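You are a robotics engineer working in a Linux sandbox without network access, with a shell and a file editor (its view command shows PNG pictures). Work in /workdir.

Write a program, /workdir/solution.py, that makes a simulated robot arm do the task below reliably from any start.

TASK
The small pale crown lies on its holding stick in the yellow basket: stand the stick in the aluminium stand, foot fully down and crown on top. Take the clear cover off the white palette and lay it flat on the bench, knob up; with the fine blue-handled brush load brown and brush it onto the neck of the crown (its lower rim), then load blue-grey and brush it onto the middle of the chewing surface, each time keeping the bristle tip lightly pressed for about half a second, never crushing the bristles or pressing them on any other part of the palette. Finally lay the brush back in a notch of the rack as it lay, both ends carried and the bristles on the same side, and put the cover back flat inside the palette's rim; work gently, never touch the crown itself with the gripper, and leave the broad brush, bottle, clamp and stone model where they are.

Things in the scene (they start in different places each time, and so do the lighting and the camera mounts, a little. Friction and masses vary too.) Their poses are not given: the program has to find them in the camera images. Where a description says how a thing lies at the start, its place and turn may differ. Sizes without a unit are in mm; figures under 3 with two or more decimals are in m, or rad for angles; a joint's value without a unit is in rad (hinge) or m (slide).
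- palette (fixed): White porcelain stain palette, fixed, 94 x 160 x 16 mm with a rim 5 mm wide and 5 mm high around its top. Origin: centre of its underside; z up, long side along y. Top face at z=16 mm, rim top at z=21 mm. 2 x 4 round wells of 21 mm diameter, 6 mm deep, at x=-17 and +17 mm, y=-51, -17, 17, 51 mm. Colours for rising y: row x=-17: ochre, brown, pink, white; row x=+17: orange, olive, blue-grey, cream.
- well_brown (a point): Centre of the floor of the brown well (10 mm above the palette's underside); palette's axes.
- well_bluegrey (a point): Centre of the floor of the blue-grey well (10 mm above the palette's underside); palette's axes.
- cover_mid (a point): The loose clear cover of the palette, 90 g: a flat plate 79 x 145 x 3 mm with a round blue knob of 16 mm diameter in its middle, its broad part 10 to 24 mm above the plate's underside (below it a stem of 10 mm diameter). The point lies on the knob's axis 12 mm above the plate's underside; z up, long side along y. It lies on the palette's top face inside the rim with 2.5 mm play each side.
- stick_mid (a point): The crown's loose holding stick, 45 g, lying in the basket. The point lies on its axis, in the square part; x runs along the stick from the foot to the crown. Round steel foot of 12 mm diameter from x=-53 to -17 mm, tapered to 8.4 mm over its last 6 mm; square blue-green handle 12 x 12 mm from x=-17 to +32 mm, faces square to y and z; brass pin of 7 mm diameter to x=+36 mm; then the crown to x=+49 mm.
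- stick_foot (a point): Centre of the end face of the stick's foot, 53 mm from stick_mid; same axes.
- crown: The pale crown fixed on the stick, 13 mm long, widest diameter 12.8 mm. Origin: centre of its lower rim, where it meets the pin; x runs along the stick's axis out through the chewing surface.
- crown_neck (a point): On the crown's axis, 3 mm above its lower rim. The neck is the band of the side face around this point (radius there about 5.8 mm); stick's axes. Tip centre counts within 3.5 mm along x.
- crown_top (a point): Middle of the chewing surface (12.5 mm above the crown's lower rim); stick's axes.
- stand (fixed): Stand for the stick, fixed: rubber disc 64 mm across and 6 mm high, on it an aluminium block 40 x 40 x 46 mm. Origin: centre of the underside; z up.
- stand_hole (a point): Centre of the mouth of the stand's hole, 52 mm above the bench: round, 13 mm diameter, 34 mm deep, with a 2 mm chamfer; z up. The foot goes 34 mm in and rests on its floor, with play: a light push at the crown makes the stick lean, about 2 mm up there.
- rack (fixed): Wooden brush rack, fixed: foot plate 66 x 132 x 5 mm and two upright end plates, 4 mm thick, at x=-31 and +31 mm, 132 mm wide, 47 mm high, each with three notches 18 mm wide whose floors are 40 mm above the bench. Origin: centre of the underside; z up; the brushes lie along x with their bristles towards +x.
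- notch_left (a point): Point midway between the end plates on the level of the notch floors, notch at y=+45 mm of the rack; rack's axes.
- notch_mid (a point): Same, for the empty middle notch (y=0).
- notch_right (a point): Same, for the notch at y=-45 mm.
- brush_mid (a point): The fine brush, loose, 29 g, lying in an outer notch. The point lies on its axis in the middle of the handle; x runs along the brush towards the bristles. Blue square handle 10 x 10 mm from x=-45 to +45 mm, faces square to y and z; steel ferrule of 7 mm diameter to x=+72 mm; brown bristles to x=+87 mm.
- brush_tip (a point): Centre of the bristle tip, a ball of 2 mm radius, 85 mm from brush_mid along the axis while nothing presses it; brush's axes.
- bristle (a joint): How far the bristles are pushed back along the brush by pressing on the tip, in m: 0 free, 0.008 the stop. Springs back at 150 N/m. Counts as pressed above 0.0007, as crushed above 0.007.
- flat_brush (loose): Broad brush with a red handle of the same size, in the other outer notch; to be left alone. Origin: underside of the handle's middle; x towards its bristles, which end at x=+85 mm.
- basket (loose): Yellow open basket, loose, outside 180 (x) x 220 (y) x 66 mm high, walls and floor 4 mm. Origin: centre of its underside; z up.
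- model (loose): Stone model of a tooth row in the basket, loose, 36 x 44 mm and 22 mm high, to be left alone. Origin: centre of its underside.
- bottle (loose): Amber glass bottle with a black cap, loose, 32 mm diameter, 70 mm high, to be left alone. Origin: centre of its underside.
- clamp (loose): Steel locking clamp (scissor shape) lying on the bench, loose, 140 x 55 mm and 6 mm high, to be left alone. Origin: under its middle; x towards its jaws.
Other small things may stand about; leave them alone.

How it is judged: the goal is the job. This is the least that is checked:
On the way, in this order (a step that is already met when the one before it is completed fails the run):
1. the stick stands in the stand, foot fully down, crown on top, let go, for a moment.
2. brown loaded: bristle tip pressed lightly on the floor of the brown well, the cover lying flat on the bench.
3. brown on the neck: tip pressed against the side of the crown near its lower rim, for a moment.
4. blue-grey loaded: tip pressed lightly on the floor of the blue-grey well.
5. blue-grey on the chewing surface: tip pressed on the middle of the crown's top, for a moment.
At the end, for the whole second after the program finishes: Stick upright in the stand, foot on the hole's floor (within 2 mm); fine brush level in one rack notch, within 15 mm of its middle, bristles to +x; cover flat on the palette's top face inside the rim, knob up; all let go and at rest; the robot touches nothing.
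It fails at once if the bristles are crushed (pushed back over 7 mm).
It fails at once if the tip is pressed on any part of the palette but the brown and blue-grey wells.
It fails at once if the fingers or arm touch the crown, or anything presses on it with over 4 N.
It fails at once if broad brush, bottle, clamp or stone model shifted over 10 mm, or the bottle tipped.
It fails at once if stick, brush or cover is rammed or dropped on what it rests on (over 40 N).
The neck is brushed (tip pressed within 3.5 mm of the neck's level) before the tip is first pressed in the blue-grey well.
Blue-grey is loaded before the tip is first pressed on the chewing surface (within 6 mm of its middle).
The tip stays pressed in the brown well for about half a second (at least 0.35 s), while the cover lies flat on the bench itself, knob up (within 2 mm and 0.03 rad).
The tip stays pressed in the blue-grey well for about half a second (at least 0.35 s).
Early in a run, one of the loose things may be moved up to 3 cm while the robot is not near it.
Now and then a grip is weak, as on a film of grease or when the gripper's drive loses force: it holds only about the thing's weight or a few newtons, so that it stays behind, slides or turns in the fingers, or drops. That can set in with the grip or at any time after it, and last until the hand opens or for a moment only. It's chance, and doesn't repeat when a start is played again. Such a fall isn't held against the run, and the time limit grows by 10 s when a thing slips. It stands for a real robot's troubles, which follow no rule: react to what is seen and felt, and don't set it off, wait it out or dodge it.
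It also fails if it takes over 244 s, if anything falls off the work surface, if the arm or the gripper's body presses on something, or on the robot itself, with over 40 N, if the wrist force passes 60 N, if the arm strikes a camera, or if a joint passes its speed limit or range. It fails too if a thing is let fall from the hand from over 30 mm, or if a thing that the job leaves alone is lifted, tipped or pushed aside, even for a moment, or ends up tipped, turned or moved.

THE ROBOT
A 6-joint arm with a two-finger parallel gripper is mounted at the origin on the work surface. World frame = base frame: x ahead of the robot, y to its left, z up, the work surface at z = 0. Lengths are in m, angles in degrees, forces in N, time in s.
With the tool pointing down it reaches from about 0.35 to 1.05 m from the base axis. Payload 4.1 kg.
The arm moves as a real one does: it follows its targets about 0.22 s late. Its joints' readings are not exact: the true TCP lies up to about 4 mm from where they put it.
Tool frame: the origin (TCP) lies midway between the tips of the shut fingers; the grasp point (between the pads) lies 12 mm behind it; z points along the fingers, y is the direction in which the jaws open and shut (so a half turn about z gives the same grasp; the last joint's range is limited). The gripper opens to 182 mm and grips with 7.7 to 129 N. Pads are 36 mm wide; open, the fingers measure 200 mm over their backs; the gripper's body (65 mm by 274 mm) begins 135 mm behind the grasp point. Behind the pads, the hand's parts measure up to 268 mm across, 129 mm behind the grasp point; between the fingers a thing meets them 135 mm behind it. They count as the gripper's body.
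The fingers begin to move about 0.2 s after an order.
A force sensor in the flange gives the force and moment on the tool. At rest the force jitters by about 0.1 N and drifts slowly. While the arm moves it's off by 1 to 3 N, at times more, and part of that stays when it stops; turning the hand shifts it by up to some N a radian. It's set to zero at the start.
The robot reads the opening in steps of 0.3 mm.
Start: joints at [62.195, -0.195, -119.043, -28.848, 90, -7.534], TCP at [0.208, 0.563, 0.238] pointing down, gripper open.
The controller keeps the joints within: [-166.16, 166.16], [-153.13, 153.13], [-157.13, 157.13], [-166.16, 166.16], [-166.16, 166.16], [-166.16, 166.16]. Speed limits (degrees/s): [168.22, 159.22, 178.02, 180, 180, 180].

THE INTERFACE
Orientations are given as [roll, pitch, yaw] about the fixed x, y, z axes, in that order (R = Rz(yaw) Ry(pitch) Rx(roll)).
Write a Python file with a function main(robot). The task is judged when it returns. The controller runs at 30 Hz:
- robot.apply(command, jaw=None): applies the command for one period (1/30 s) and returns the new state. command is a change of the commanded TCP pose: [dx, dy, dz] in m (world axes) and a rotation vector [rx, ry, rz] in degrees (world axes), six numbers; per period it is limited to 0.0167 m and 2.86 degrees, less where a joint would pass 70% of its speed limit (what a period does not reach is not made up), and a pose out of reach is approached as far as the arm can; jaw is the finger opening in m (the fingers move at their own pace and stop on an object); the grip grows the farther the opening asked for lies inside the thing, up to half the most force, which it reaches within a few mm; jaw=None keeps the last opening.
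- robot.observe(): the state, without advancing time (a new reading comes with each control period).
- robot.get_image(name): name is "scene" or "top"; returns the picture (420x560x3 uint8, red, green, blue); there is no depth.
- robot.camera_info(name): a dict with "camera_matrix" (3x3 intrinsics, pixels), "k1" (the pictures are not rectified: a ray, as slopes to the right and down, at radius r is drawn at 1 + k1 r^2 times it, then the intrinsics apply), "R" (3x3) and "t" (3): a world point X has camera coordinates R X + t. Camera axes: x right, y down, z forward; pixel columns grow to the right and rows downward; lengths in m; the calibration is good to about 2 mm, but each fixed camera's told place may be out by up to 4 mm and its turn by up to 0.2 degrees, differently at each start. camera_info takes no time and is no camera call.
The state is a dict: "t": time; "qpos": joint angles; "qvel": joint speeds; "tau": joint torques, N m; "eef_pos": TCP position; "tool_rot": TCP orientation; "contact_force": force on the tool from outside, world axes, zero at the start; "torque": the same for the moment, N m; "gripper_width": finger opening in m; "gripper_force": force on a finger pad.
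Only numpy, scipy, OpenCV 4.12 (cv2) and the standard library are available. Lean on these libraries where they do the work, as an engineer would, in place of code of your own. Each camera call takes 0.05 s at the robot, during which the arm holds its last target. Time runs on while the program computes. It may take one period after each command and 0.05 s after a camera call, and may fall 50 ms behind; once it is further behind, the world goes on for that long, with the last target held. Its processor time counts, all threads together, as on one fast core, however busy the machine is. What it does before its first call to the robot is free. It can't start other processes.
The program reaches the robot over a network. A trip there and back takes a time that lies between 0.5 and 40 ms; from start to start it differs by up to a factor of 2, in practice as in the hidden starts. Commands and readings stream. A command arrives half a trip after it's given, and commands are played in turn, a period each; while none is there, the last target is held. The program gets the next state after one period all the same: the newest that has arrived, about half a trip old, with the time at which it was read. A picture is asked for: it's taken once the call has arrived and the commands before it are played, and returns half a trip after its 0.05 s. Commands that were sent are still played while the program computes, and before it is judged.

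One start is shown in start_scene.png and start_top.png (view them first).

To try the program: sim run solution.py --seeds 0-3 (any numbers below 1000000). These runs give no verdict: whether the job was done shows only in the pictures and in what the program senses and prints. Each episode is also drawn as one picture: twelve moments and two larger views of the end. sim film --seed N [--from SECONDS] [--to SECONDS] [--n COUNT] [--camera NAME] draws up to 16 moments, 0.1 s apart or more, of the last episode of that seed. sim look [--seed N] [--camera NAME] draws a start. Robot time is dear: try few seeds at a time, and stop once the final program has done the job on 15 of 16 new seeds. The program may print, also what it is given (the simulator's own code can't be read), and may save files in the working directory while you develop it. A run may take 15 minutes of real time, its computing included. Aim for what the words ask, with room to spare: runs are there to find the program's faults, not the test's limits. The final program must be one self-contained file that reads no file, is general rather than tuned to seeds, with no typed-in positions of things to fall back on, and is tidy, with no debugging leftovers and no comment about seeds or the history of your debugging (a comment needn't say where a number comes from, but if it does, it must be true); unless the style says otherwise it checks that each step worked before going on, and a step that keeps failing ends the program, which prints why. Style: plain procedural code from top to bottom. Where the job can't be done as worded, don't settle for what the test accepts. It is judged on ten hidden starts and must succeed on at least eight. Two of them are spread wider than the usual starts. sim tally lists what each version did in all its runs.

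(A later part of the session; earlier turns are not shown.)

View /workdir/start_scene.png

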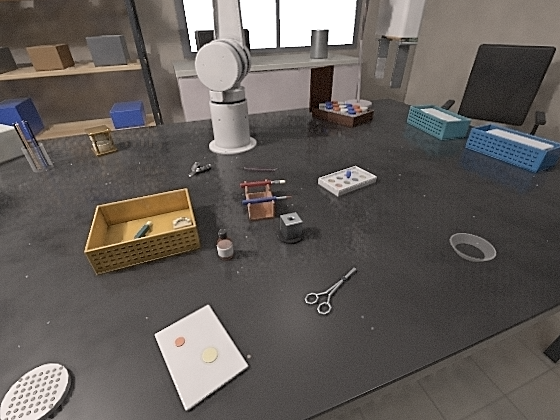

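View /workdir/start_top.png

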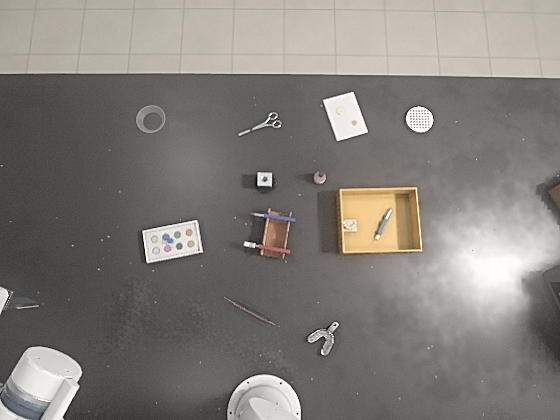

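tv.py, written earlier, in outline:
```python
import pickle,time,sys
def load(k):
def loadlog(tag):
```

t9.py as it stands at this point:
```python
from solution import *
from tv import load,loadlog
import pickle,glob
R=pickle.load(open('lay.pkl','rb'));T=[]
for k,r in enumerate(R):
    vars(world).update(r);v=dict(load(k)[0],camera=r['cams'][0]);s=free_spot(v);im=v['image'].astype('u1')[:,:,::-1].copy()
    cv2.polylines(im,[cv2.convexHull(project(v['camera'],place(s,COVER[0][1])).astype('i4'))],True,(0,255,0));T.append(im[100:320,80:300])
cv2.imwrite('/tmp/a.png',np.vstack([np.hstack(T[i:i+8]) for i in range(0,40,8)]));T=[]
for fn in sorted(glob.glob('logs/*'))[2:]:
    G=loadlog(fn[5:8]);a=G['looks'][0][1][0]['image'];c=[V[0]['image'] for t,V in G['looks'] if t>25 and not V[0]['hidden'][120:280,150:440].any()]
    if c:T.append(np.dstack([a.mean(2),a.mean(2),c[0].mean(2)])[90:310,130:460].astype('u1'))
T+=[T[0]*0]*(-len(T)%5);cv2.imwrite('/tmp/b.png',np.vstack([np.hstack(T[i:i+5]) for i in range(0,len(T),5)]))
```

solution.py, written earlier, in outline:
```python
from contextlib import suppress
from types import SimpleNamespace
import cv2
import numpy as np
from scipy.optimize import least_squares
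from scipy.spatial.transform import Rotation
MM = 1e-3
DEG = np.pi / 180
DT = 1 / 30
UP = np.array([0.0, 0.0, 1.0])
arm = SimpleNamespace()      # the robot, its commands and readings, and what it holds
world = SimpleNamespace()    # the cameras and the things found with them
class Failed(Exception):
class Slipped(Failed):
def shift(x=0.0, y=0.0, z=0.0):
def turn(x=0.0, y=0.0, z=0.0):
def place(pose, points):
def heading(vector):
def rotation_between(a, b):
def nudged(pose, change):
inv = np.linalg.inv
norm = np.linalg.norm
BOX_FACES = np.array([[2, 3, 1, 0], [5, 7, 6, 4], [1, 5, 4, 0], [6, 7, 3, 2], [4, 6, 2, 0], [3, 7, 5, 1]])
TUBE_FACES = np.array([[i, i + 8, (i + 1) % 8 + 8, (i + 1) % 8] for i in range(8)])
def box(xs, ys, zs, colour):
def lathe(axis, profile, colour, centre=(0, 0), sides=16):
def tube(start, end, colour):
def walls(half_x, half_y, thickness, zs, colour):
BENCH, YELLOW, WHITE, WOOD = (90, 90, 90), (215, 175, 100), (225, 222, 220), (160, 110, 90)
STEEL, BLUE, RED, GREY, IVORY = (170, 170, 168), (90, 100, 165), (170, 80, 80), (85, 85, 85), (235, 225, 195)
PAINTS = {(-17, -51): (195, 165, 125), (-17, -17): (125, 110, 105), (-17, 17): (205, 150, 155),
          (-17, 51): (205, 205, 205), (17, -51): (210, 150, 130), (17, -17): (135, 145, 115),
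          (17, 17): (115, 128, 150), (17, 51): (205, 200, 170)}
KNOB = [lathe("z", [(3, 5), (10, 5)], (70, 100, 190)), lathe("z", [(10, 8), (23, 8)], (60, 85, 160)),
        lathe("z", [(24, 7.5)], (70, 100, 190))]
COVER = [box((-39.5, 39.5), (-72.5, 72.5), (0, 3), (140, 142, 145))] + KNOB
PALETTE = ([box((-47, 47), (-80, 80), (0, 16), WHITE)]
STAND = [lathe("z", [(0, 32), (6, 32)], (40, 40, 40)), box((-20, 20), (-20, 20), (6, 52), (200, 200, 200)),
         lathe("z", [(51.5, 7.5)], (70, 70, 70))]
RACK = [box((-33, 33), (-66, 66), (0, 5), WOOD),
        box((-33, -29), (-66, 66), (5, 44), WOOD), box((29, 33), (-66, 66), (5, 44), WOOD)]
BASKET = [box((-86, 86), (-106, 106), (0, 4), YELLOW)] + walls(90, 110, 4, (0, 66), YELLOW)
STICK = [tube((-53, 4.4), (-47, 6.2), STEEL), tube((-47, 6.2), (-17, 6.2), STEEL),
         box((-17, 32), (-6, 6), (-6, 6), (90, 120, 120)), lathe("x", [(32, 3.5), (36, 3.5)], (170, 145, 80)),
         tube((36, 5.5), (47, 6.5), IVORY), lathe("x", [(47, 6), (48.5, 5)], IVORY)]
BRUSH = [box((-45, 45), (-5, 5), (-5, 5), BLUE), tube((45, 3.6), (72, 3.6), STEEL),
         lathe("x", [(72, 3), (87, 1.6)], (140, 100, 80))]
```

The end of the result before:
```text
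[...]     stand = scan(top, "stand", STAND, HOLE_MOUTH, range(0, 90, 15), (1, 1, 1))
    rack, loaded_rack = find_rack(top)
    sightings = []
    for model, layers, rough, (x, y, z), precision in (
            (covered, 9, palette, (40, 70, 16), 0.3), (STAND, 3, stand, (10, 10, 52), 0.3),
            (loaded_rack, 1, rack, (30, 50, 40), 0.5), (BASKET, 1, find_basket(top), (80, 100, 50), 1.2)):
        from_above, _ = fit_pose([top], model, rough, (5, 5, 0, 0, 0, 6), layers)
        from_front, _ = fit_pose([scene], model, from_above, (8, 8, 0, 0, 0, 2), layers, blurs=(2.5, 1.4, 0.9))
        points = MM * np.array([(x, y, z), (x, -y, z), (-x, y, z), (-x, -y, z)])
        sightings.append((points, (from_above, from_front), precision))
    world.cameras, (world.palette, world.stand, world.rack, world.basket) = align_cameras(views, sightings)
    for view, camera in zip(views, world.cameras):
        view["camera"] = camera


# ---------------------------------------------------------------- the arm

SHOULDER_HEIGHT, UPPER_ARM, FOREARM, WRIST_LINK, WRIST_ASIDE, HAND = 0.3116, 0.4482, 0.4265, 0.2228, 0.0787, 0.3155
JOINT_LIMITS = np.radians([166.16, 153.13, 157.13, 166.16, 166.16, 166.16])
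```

```bash
cd /workdir && sim run solution.py --seeds 200-203
```

```text
seed 200: ran (149.67 s, 9.18 s of it while the program computed)
  peaks (forces smoothed over 0.04 s; joint_speed as a share of its limit): {'wrist_N': 10.08, 'joint_speed': 0.4}
  printed:
    standing the stick: confirmed at 42 s
    taking the cover off: confirmed at 62 s
    painting: confirmed at 127 s
    putting the cover on: confirmed at 148 s
    Done.
seed 201: ran (196.96 s, 11.4 s of it while the program computed)
  peaks (forces smoothed over 0.04 s; joint_speed as a share of its limit): {'wrist_N': 11.4, 'joint_speed': 0.4}
  printed:
    standing the stick: confirmed at 82 s
    taking the cover off: confirmed at 102 s
    painting: confirmed at 171 s
    putting the cover on: confirmed at 195 s
    Done.
seed 202: ran (174.42 s, 10.28 s of it while the program computed)
  peaks (forces smoothed over 0.04 s; joint_speed as a share of its limit): {'wrist_N': 10.04, 'joint_speed': 0.4}
  printed:
    standing the stick: confirmed at 46 s
    taking the cover off: confirmed at 66 s
    painting: confirmed at 135 s
    putting the cover on: the hand is empty
    putting the cover on: confirmed at 172 s
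    Done.
seed 203: ran (192.06 s, 11.47 s of it while the program computed)
  peaks (forces smoothed over 0.04 s; joint_speed as a share of its limit): {'wrist_N': 10.1, 'joint_speed': 0.41}
  printed:
    standing the stick: met something unexpected
    standing the stick: confirmed at 83 s
    taking the cover off: confirmed at 103 s
    painting: confirmed at 170 s
    putting the cover on: confirmed at 190 s
    Done.
seed 200 drawn, picture: /workdir/pics/film_70_200.png
seed 201 drawn, picture: /workdir/pics/film_70_201.png
seed 202 drawn, picture: /workdir/pics/film_70_202.png
seed 203 drawn, picture: /workdir/pics/film_70_203.png
4 run
```

```bash
cd /workdir && sim tally | tail -2; sim film --seed 203 --from 8 --to 46 --n 16; sim film --seed 201 --from 8 --to 60 --n 16; sim film --seed 202 --from 141 --to 158 --n 16
```

View /workdir/pics/film_70_203.png

```text
version 15, dev.py: 4 runs, on seeds 100-103; peak wrist force 11 N, highest fall 0 mm, largest shift of a thing to be left alone 0 mm
version 16, solution.py as it stands: 4 runs, on seeds 200-203; peak wrist force 11 N, highest fall 1 mm, largest shift of a thing to be left alone 4 mm
picture: /workdir/pics/part_1_203.png
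picture: /workdir/pics/part_2_201.png
picture: /workdir/pics/part_3_202.png
```

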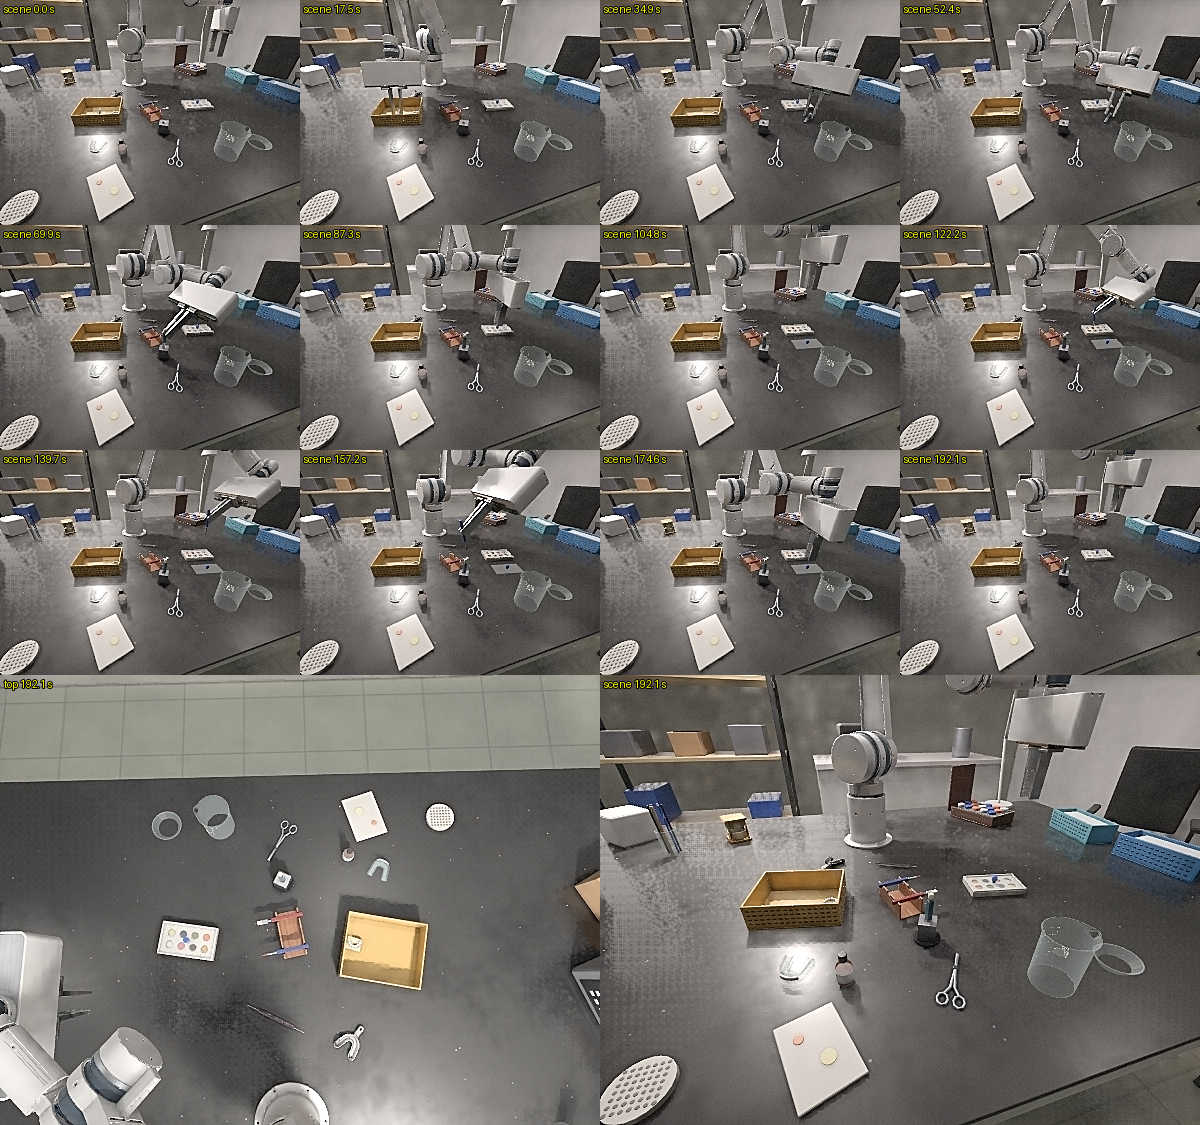

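View /workdir/pics/part_1_203.png

View /workdir/pics/part_2_201.png

View /workdir/pics/part_3_202.png

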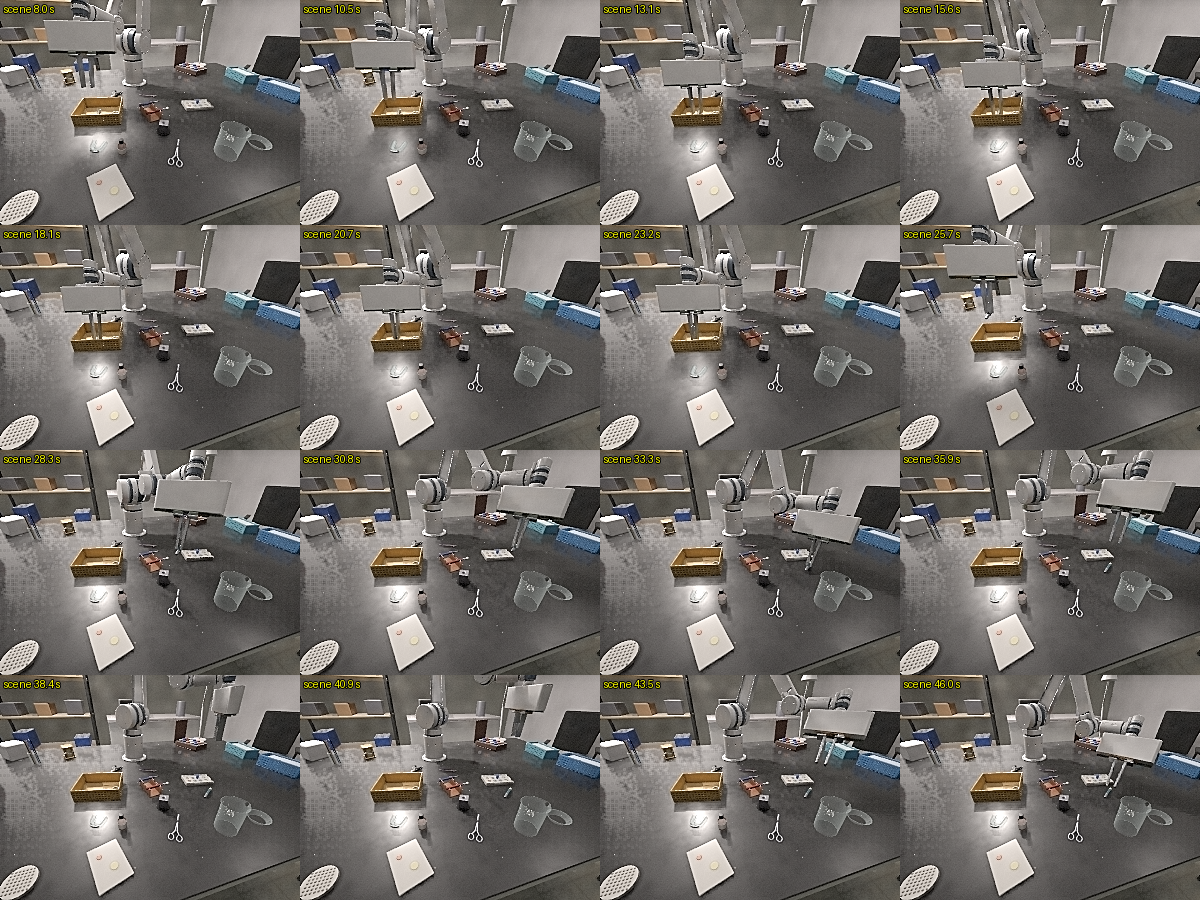

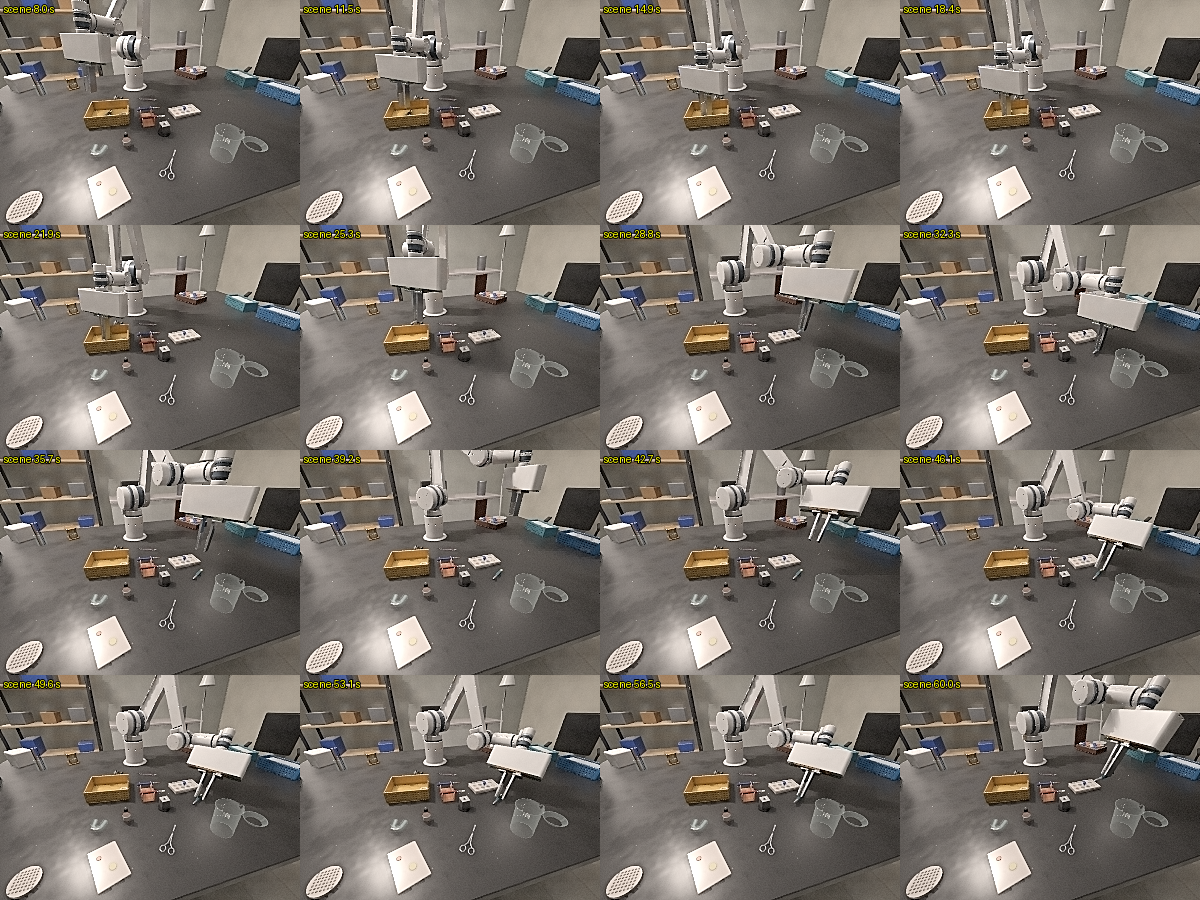

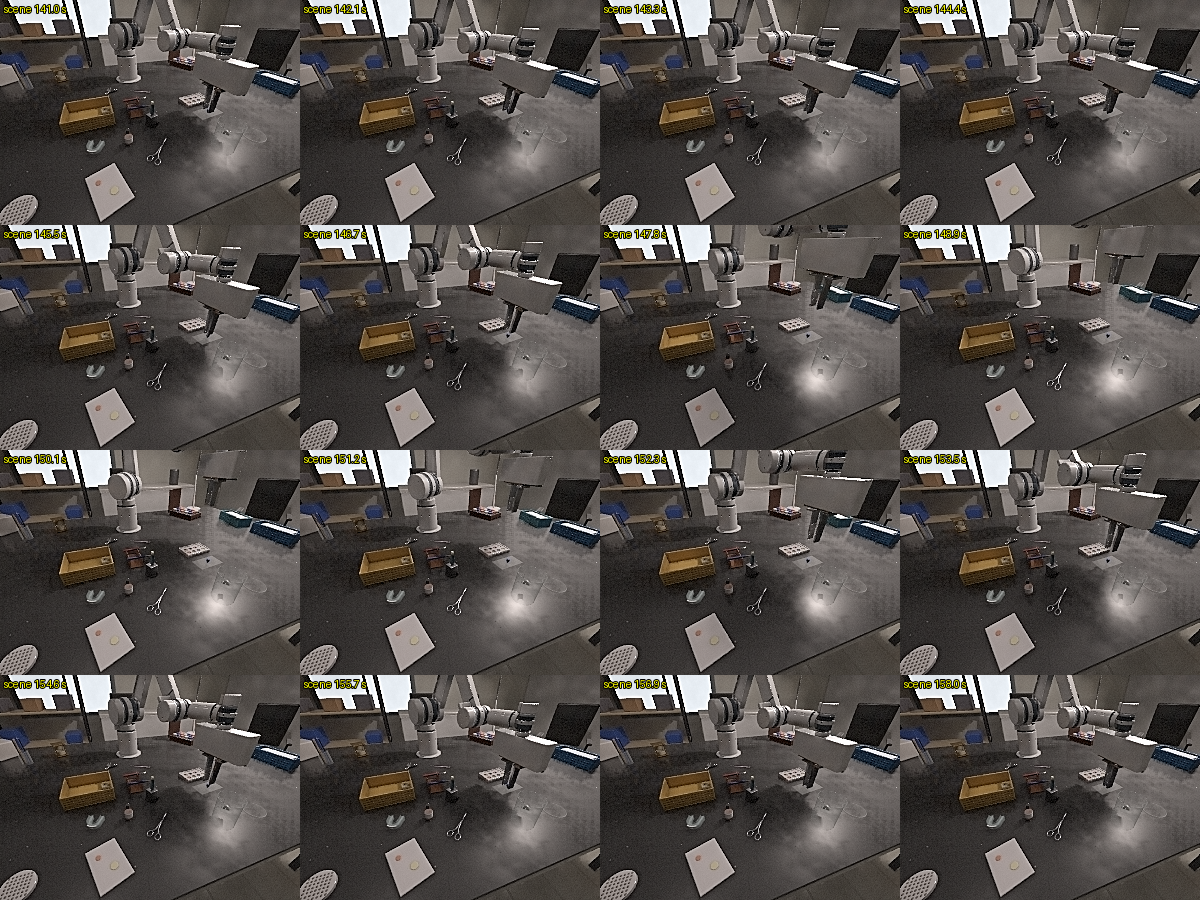

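```bash
cd /workdir && sim film --seed 203 --from 0 --to 27 --n 2 --camera top; sim film --seed 201 --from 0 --to 38 --n 2 --camera top;  sim film --seed 203 --from 21 --to 25 --n 12; ls -t pics | head -4; python3 -c "
import cv2,glob,os
for f in sorted(glob.glob('pics/*'),key=os.path.getmtime)[-3:]:print(f,cv2.imread(f).shape)"
```

```bash
cd /workdir && (cat dev.py; cat <<'EOF'
_at=attempt
def attempt(name,action,done,tries=5):
    try: action(world.views)
    except Failed as e: print(name,e)
    rise_to(.17);park();look()
    raise Failed('probe end')
def set_rod_down(): raise Failed('would set down')
EOF
) > devA.py; sim run devA.py --seeds 203; sim tally | tail -2
```

```text
picture: /workdir/pics/part_4_203.png
picture: /workdir/pics/part_5_201.png
picture: /workdir/pics/part_6_203.png
part_6_203.png
part_5_201.png
part_4_203.png
part_3_202.png
pics/part_4_203.png (450, 1200, 3)
pics/part_5_201.png (450, 1200, 3)
pics/part_6_203.png (675, 1200, 3)
```

```text
seed 203: ran (28.87 s, 4.27 s of it while the program computed)
  peaks (forces smoothed over 0.04 s; joint_speed as a share of its limit): {'wrist_N': 6.99, 'joint_speed': 0.31}
  printed:
    0.0 stand_stick
    0.0 make_room
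       15.4 touch True 5.384325108727329
       19.9 grasp w 11.2 F 64.5 err [ 0.   0.  -1.4]
       carried 1.32 tilt 20
    22.8   !! make_room met something unexpected
    22.8   !! stand_stick met something unexpected
    standing the stick met something unexpected
    Stopped: probe end
    weak at []
    end 27.3
    logs/022_6594.pkl
seed 203 drawn, picture: /workdir/pics/film_71_203.png
1 run
version 16, solution.py as it stands: 4 runs, on seeds 200-203; peak wrist force 11 N, highest fall 1 mm, largest shift of a thing to be left alone 4 mm
version 17, devA.py: 1 runs, on seeds 203; peak wrist force 7 N, highest fall 0 mm, largest shift of a thing to be left alone 4 mm
```

```bash
cd /workdir && cat > t9.py <<'EOF'
import sys
from solution import *
from tv import loadlog
np.set_printoptions(precision=1,suppress=True,linewidth=200)
G=loadlog('022');S=G['steps']
for s in S:
    if 20<s['t']<23.6 and int(s['t']*30)%2==0:print('%.2f'%s['t'],s['eef_pos']*1e3,s['cp']*1e3,s['contact_force'],s['torque']*100)
W=G['world'];cam=W['cameras'][0];c=project(cam,W['basket'][:3,3]).astype(int)
ims=[cv2.resize(l[1][0]['image'][c[1]-55:c[1]+55,c[0]-60:c[0]+60].astype('u1'),None,fx=5,fy=5,interpolation=cv2.INTER_CUBIC) for l in G['looks']]
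cv2.imwrite('/tmp/a.png',np.hstack(ims)[...,::-1])
EOF
python3 t9.py
```

View /tmp/a.png

```text
20.02 [ 443.9 -278.4   12.8] [ 443.8 -278.5   13.4] [ 0.9  3.  -0.7] [-2.9 60.3 -2.5]
20.09 [ 443.9 -278.4   12.8] [ 443.8 -278.5   14.1] [ 0.3  2.5 -0.8] [-3.3 61.  -2.8]
20.16 [ 443.9 -278.4   12.8] [ 443.8 -278.5   15. ] [ 0.7  2.5 -1. ] [-3.3 61.  -3. ]
20.23 [ 443.9 -278.4   12.8] [ 443.8 -278.5   16. ] [ 0.3  2.5 -0.8] [-3.4 60.2 -3.7]
20.29 [ 443.9 -278.5   13.1] [ 443.8 -278.5   17.2] [ 0.4  3.1 -2. ] [ 5.1 70.7 -2.1]
20.36 [ 444.3 -278.9   14.2] [ 443.8 -278.5   18.5] [ 0.5  3.3 -1.3] [ 3.5 68.5 -2.9]
20.42 [ 444.6 -279.2   15.3] [ 443.8 -278.5   19.8] [ 0.3  3.1 -1.5] [ 3.9 69.4 -2. ]
20.49 [ 445.  -279.7   17. ] [ 443.8 -278.5   21.1] [ 0.6  2.6 -1. ] [ 4.4 69.  -2.8]
20.56 [ 445.5 -280.2   18.9] [ 443.8 -278.5   22.2] [ 0.9  3.1 -1.3] [ 3.9 68.2 -2.6]
20.62 [ 446.  -280.7   20.7] [ 443.8 -278.5   23.2] [ 0.1  2.9 -1.2] [ 3.9 68.2 -3.4]
20.69 [ 446.3 -281.1   22.2] [ 443.8 -278.5   24. ] [ 0.5  2.8 -1.6] [ 2.3 69.  -2.3]
20.76 [ 446.5 -281.3   23.5] [ 443.8 -278.5   24.5] [ 0.8  2.7 -1.3] [ 1.7 65.6 -3.5]
20.83 [ 446.  -280.7   24.2] [ 443.8 -278.5   24.8] [ 0.7  2.5 -1.3] [ 4.1 68.3 -1.9]
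20.89 [ 445.2 -279.9   24.6] [ 443.8 -278.5   24.9] [ 0.8  2.6 -1.3] [ 4.3 69.5 -2.6]
20.96 [ 444.7 -279.4   24.8] [ 443.8 -278.5   24.9] [ 0.7  3.1 -1.6] [ 3.4 69.3 -2.7]
21.02 [ 444.5 -279.    25. ] [ 443.8 -278.5   24.9] [ 0.6  3.2 -1. ] [ 3.8 69.3 -2.3]
21.09 [ 444.3 -278.8   25. ] [ 443.8 -278.5   24.9] [ 0.8  2.6 -1.4] [ 4.6 69.2 -3.3]
21.16 [ 444.1 -278.7   24.9] [ 443.8 -278.5   24.9] [ 0.6  2.6 -1.4] [ 5.  69.  -3.3]
21.23 [ 444.  -278.5   24.8] [ 443.8 -278.5   24.9] [ 0.7  2.8 -1.3] [ 3.1 69.  -2.4]
21.29 [ 443.9 -278.5   24.8] [ 443.8 -278.5   24.9] [ 1.   2.7 -1.4] [ 3.2 68.6 -4.2]
21.36 [ 443.9 -278.4   24.8] [ 443.8 -278.5   24.9] [ 0.9  2.3 -1.6] [ 3.9 68.7 -3. ]
21.42 [ 443.9 -278.4   24.8] [ 443.8 -278.5   24.9] [ 0.6  2.2 -1.1] [ 4.5 68.2 -3.1]
21.49 [ 443.9 -278.4   24.8] [ 443.8 -278.5   24.9] [ 0.8  2.4 -1.2] [ 3.4 68.  -2.6]
21.56 [ 443.9 -278.4   24.8] [ 444.1 -278.5   24.9] [ 0.6  2.8 -1.1] [ 3.9 68.5 -2.9]
21.62 [ 443.9 -278.4   24.8] [ 444.7 -278.7   24.9] [ 0.7  2.9 -1.1] [ 4.4 68.9 -3.2]
21.69 [ 443.8 -278.3   24.7] [ 445.6 -278.9   24.9] [ 0.7  2.2 -1.1] [ 4.1 68.4 -2.1]
21.76 [ 443.7 -278.2   24.6] [ 446.8 -279.1   24.9] [ 0.6  2.2 -1.2] [ 2.3 68.4 -3.4]
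21.83 [ 443.9 -277.6   24.3] [ 448.3 -279.4   24.9] [ 0.5  2.  -1. ] [ 4.9 68.7 -2.8]
21.89 [ 444.1 -276.6   23.8] [ 450.  -279.8   24.9] [ 1.   2.8 -1.1] [ 3.7 69.1 -3.1]
21.96 [ 444.2 -275.4   23.2] [ 451.9 -280.2   24.9] [ 0.4  2.8 -1.3] [ 3.7 67.6 -2.7]
22.02 [ 445.1 -275.1   22.9] [ 454.  -280.6   24.9] [ 0.3  3.5 -1.5] [10.7 71.6  0.3]
22.09 [ 447.1 -276.5   23.2] [ 456.3 -281.    24.9] [ 0.3  3.  -1.5] [ 4.9 69.4 -2.4]
22.16 [ 449.8 -278.    23.8] [ 458.7 -281.5   24.9] [ 0.9  3.3 -1.2] [ 2.2 66.5 -2.9]
22.23 [ 452.6 -279.3   24.2] [ 461.2 -282.    24.9] [ 0.6  3.1 -1.6] [ 1.1 66.2 -2.2]
22.29 [ 455.1 -280.2   24.4] [ 463.8 -282.5   24.9] [ 0.2  2.7 -1.3] [ 3.  67.7 -2.2]
22.36 [ 457.7 -280.9   24.5] [ 466.5 -283.    24.9] [ 0.5  2.5 -1.3] [ 2.6 66.4 -1.1]
22.42 [ 460.2 -281.5   24.6] [ 469.1 -283.5   24.9] [ 0.4  2.7 -1.3] [ 4.1 67.1 -2.7]
22.49 [ 462.8 -282.1   24.7] [ 471.6 -283.9   24.9] [ 0.5  2.5 -1.4] [ 3.6 67.3 -0.6]
22.56 [ 465.5 -282.7   24.7] [ 474.1 -284.4   24.9] [ 0.6  2.8 -1.2] [ 3.2 67.6 -2.1]
22.62 [ 468.1 -283.2   24.8] [ 476.5 -284.8   24.9] [ 0.6  3.  -1.1] [ 3.3 67.5 -3. ]
22.69 [ 470.7 -283.7   24.9] [ 478.7 -285.2   24.9] [ 0.1  3.2 -0.7] [ 2.9 66.5 -1.7]
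22.76 [ 473.2 -284.2   24.9] [ 480.8 -285.5   24.9] [-4.   6.   2.7] [ 71.5 214.   13.7]
22.83 [ 474.9 -284.7   24.6] [ 473.2 -284.2   25.2] [-6.8  4.9  0.8] [ 48.9 213.5   7.6]
22.89 [ 476.5 -285.    24.9] [ 473.2 -284.2   27.6] [-3.2  4.2 -0.2] [ 39.6 171.1   6.2]
22.96 [ 476.5 -285.1   25. ] [ 473.2 -284.2   32.2] [-4.1  4.8 -1.6] [ 53.5 197.4  10.5]
23.02 [ 476.8 -285.4   26.1] [ 473.2 -284.2   38.9] [-3.6  4.2 -4.5] [ 49.1 217.6   5.6]
23.09 [ 477.2 -285.7   28.5] [ 473.2 -284.2   47.5] [-2.9  3.2 -3.7] [ 28.8 196.   -3. ]
23.16 [ 477.  -285.4   32.8] [ 473.2 -284.2   57.8] [ 0.7  2.5 -2.1] [ 2.6 70.7 -3. ]
23.23 [ 476.6 -285.1   38.9] [ 473.2 -284.2   69.4] [ 0.6  3.  -2.6] [ 6.1 71.6 -2.8]
23.29 [ 476.5 -285.    46.7] [ 473.2 -284.2   81.9] [ 0.4  2.8 -2. ] [ 4.7 70.2 -2.8]
23.36 [ 476.6 -285.    56.2] [ 473.2 -284.2   94.9] [ 0.1  2.6 -2. ] [ 4.2 70.4 -2.8]
23.42 [ 476.7 -285.2   67.2] [ 473.2 -284.2  108. ] [ 0.6  2.8 -1.6] [ 3.4 70.5 -2.4]
23.49 [ 476.9 -285.4   79.3] [ 473.2 -284.2  120.8] [ 1.1  2.8 -2.1] [ 1.5 68.2 -3.2]
23.56 [ 476.7 -285.2   91.9] [ 473.2 -284.2  132.9] [ 1.1  3.1 -1.5] [ 0.7 65.8 -3.1]
```

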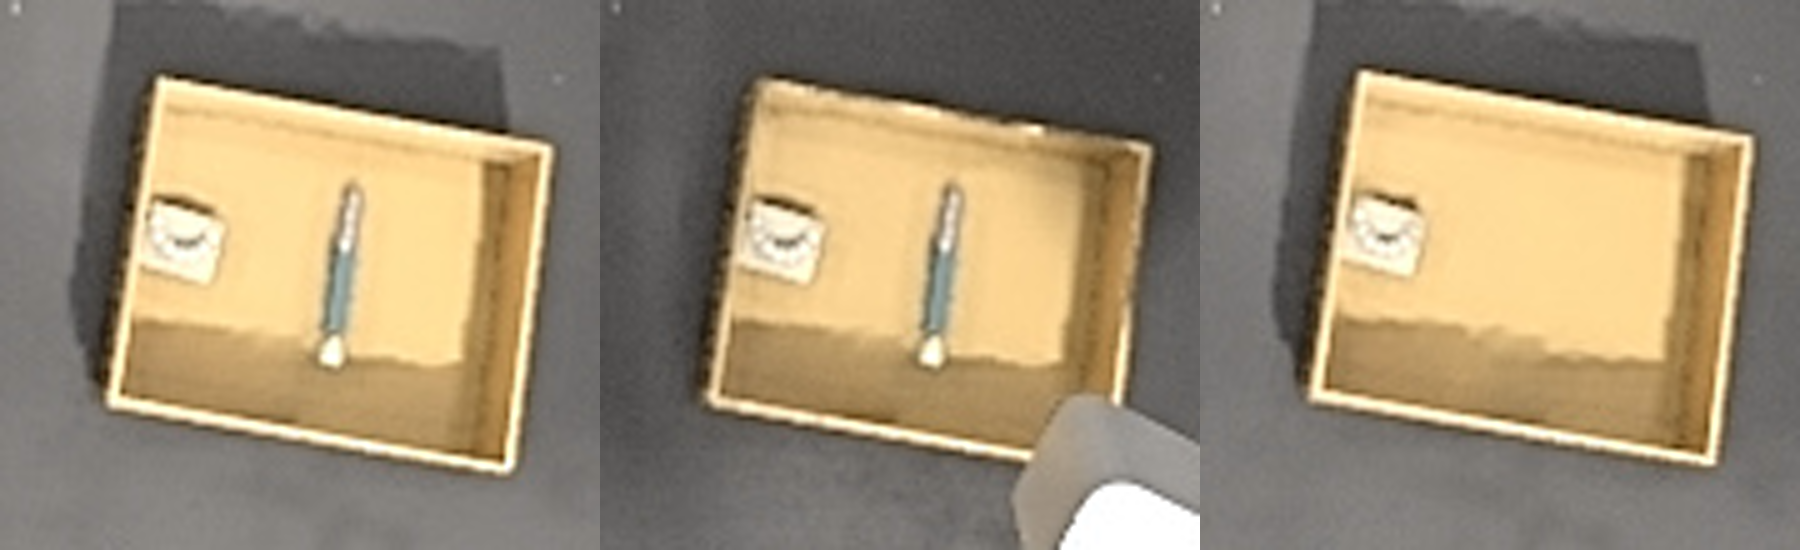

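```bash
cd /workdir && ls; cat tv.py | head -40
```

```text
big.py
build.sh
data
dev.py
devA.py
devB.py
e.py
e1.pkl
ed.py
exp1.py
kin.py
lay.pkl
logs
pics
plot.py
probe.py
rect.py
show.py
snaps.py
solution.py
src
start_scene.png
start_top.png
t10.py
t4.py
t5.py
t6.py
t7.py
t8.py
t9.py
tv.py
tv2.py
tv3.py
import pickle,time,sys
exec(open('src/a_base.py').read()+open('src/b_vision.py').read())
np.set_printoptions(precision=2,suppress=True,linewidth=200)
def load(k):
    d=pickle.load(open('data/p%d.pkl'%k,'rb'))
    return [dict(camera=d[n+'_info'],image=np.mean(d[n],0).astype('f4')) for n in('top','scene')]
def loadlog(tag):
    import glob,os
    fn=sorted(glob.glob('logs/%s*'%(tag if tag!='l' else '')),key=os.path.getmtime)[-1];G=pickle.load(open(fn,'rb'))
    for t,r in G['looks']:
        for v in r:
            for k in('image','before'):v[k]=cv2.imdecode(v[k],1).astype('f4')
            v['hidden']=np.unpackbits(v['hidden']).reshape(420,560)>0
    S=G['steps'];G['steps']=[{k:S[k][i] for k in S} for i in range(len(S['t']))];return G
def over(v,parts,S=6,size=240):
    c=project(v['camera'],np.vstack([p[1] for p in parts]));m=(c.min(0)+c.max(0))/2;S=size/(np.ptp(c,axis=0).max()+12)
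    A=np.array([[S,0,size/2-S*m[0]],[0,S,size/2-S*m[1]]]);im=cv2.warpAffine(v['image'],A,(size,size),flags=cv2.INTER_CUBIC).clip(0,255).astype('u1')[:,:,::-1].copy()
    for k,p,_ in parts:
        q=project(v['camera'],p)*S+A[:,2]
        for poly in(q[k] if k is not None and len(k)==6 else [cv2.convexHull(q.astype('f4'))]):cv2.polylines(im,[(poly*16).astype('i4')],True,(0,255,0),1,cv2.LINE_8,4)
    return im
if __name__=='__main__':
  rows=[]
  for k in range(int(sys.argv[1]),int(sys.argv[2])):
    V=load(k);t=time.process_time();row=[]
    RK=RACK+posed(BRUSH[:1],shift(0,0,.045))
    for name,M,h,yaws,lay,g,tn in[('pal',PALETTE+posed(KNOB,shift(z=.016)),.016,np.arange(0,360,10),9,BENCH,(1,2,2)),('stand',STAND,.052,np.arange(0,90,15),3,BENCH,(1,1,1)),('basket',BASKET,.05,np.arange(0,180,10),1,BENCH,(.3,1,1))]:
        t=time.process_time()
        P,l=scan(V[0],M,h,yaws*DEG,g,tn);t1=time.process_time()
        P1,e1=fit_pose(V[:1],M,P,(8,8,0,0,0,6),lay);P2,e2=fit_pose(V[1:],M,P1,(6,6,0,0,0,2),lay)
        print(k,name,'%.2f %.2f %.2f'%(l,e1,e2),P1[:2,3]*1e3,(P1-P)[:2,3]*1e3,(P2-P1)[:2,3]*1e3,'%.1f %.2f'%(heading(P1[:,0])/DEG,rotation_between(P1,P2)[2]/DEG),'t %.2f %.2f'%(t1-t,time.process_time()-t1))
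        row+=[over(V[0],posed(M,P1)),over(V[1],posed(M,P2))]
    rows.append(np.hstack(row))
  cv2.imwrite('/tmp/a.png',np.vstack(rows[:6]))
```

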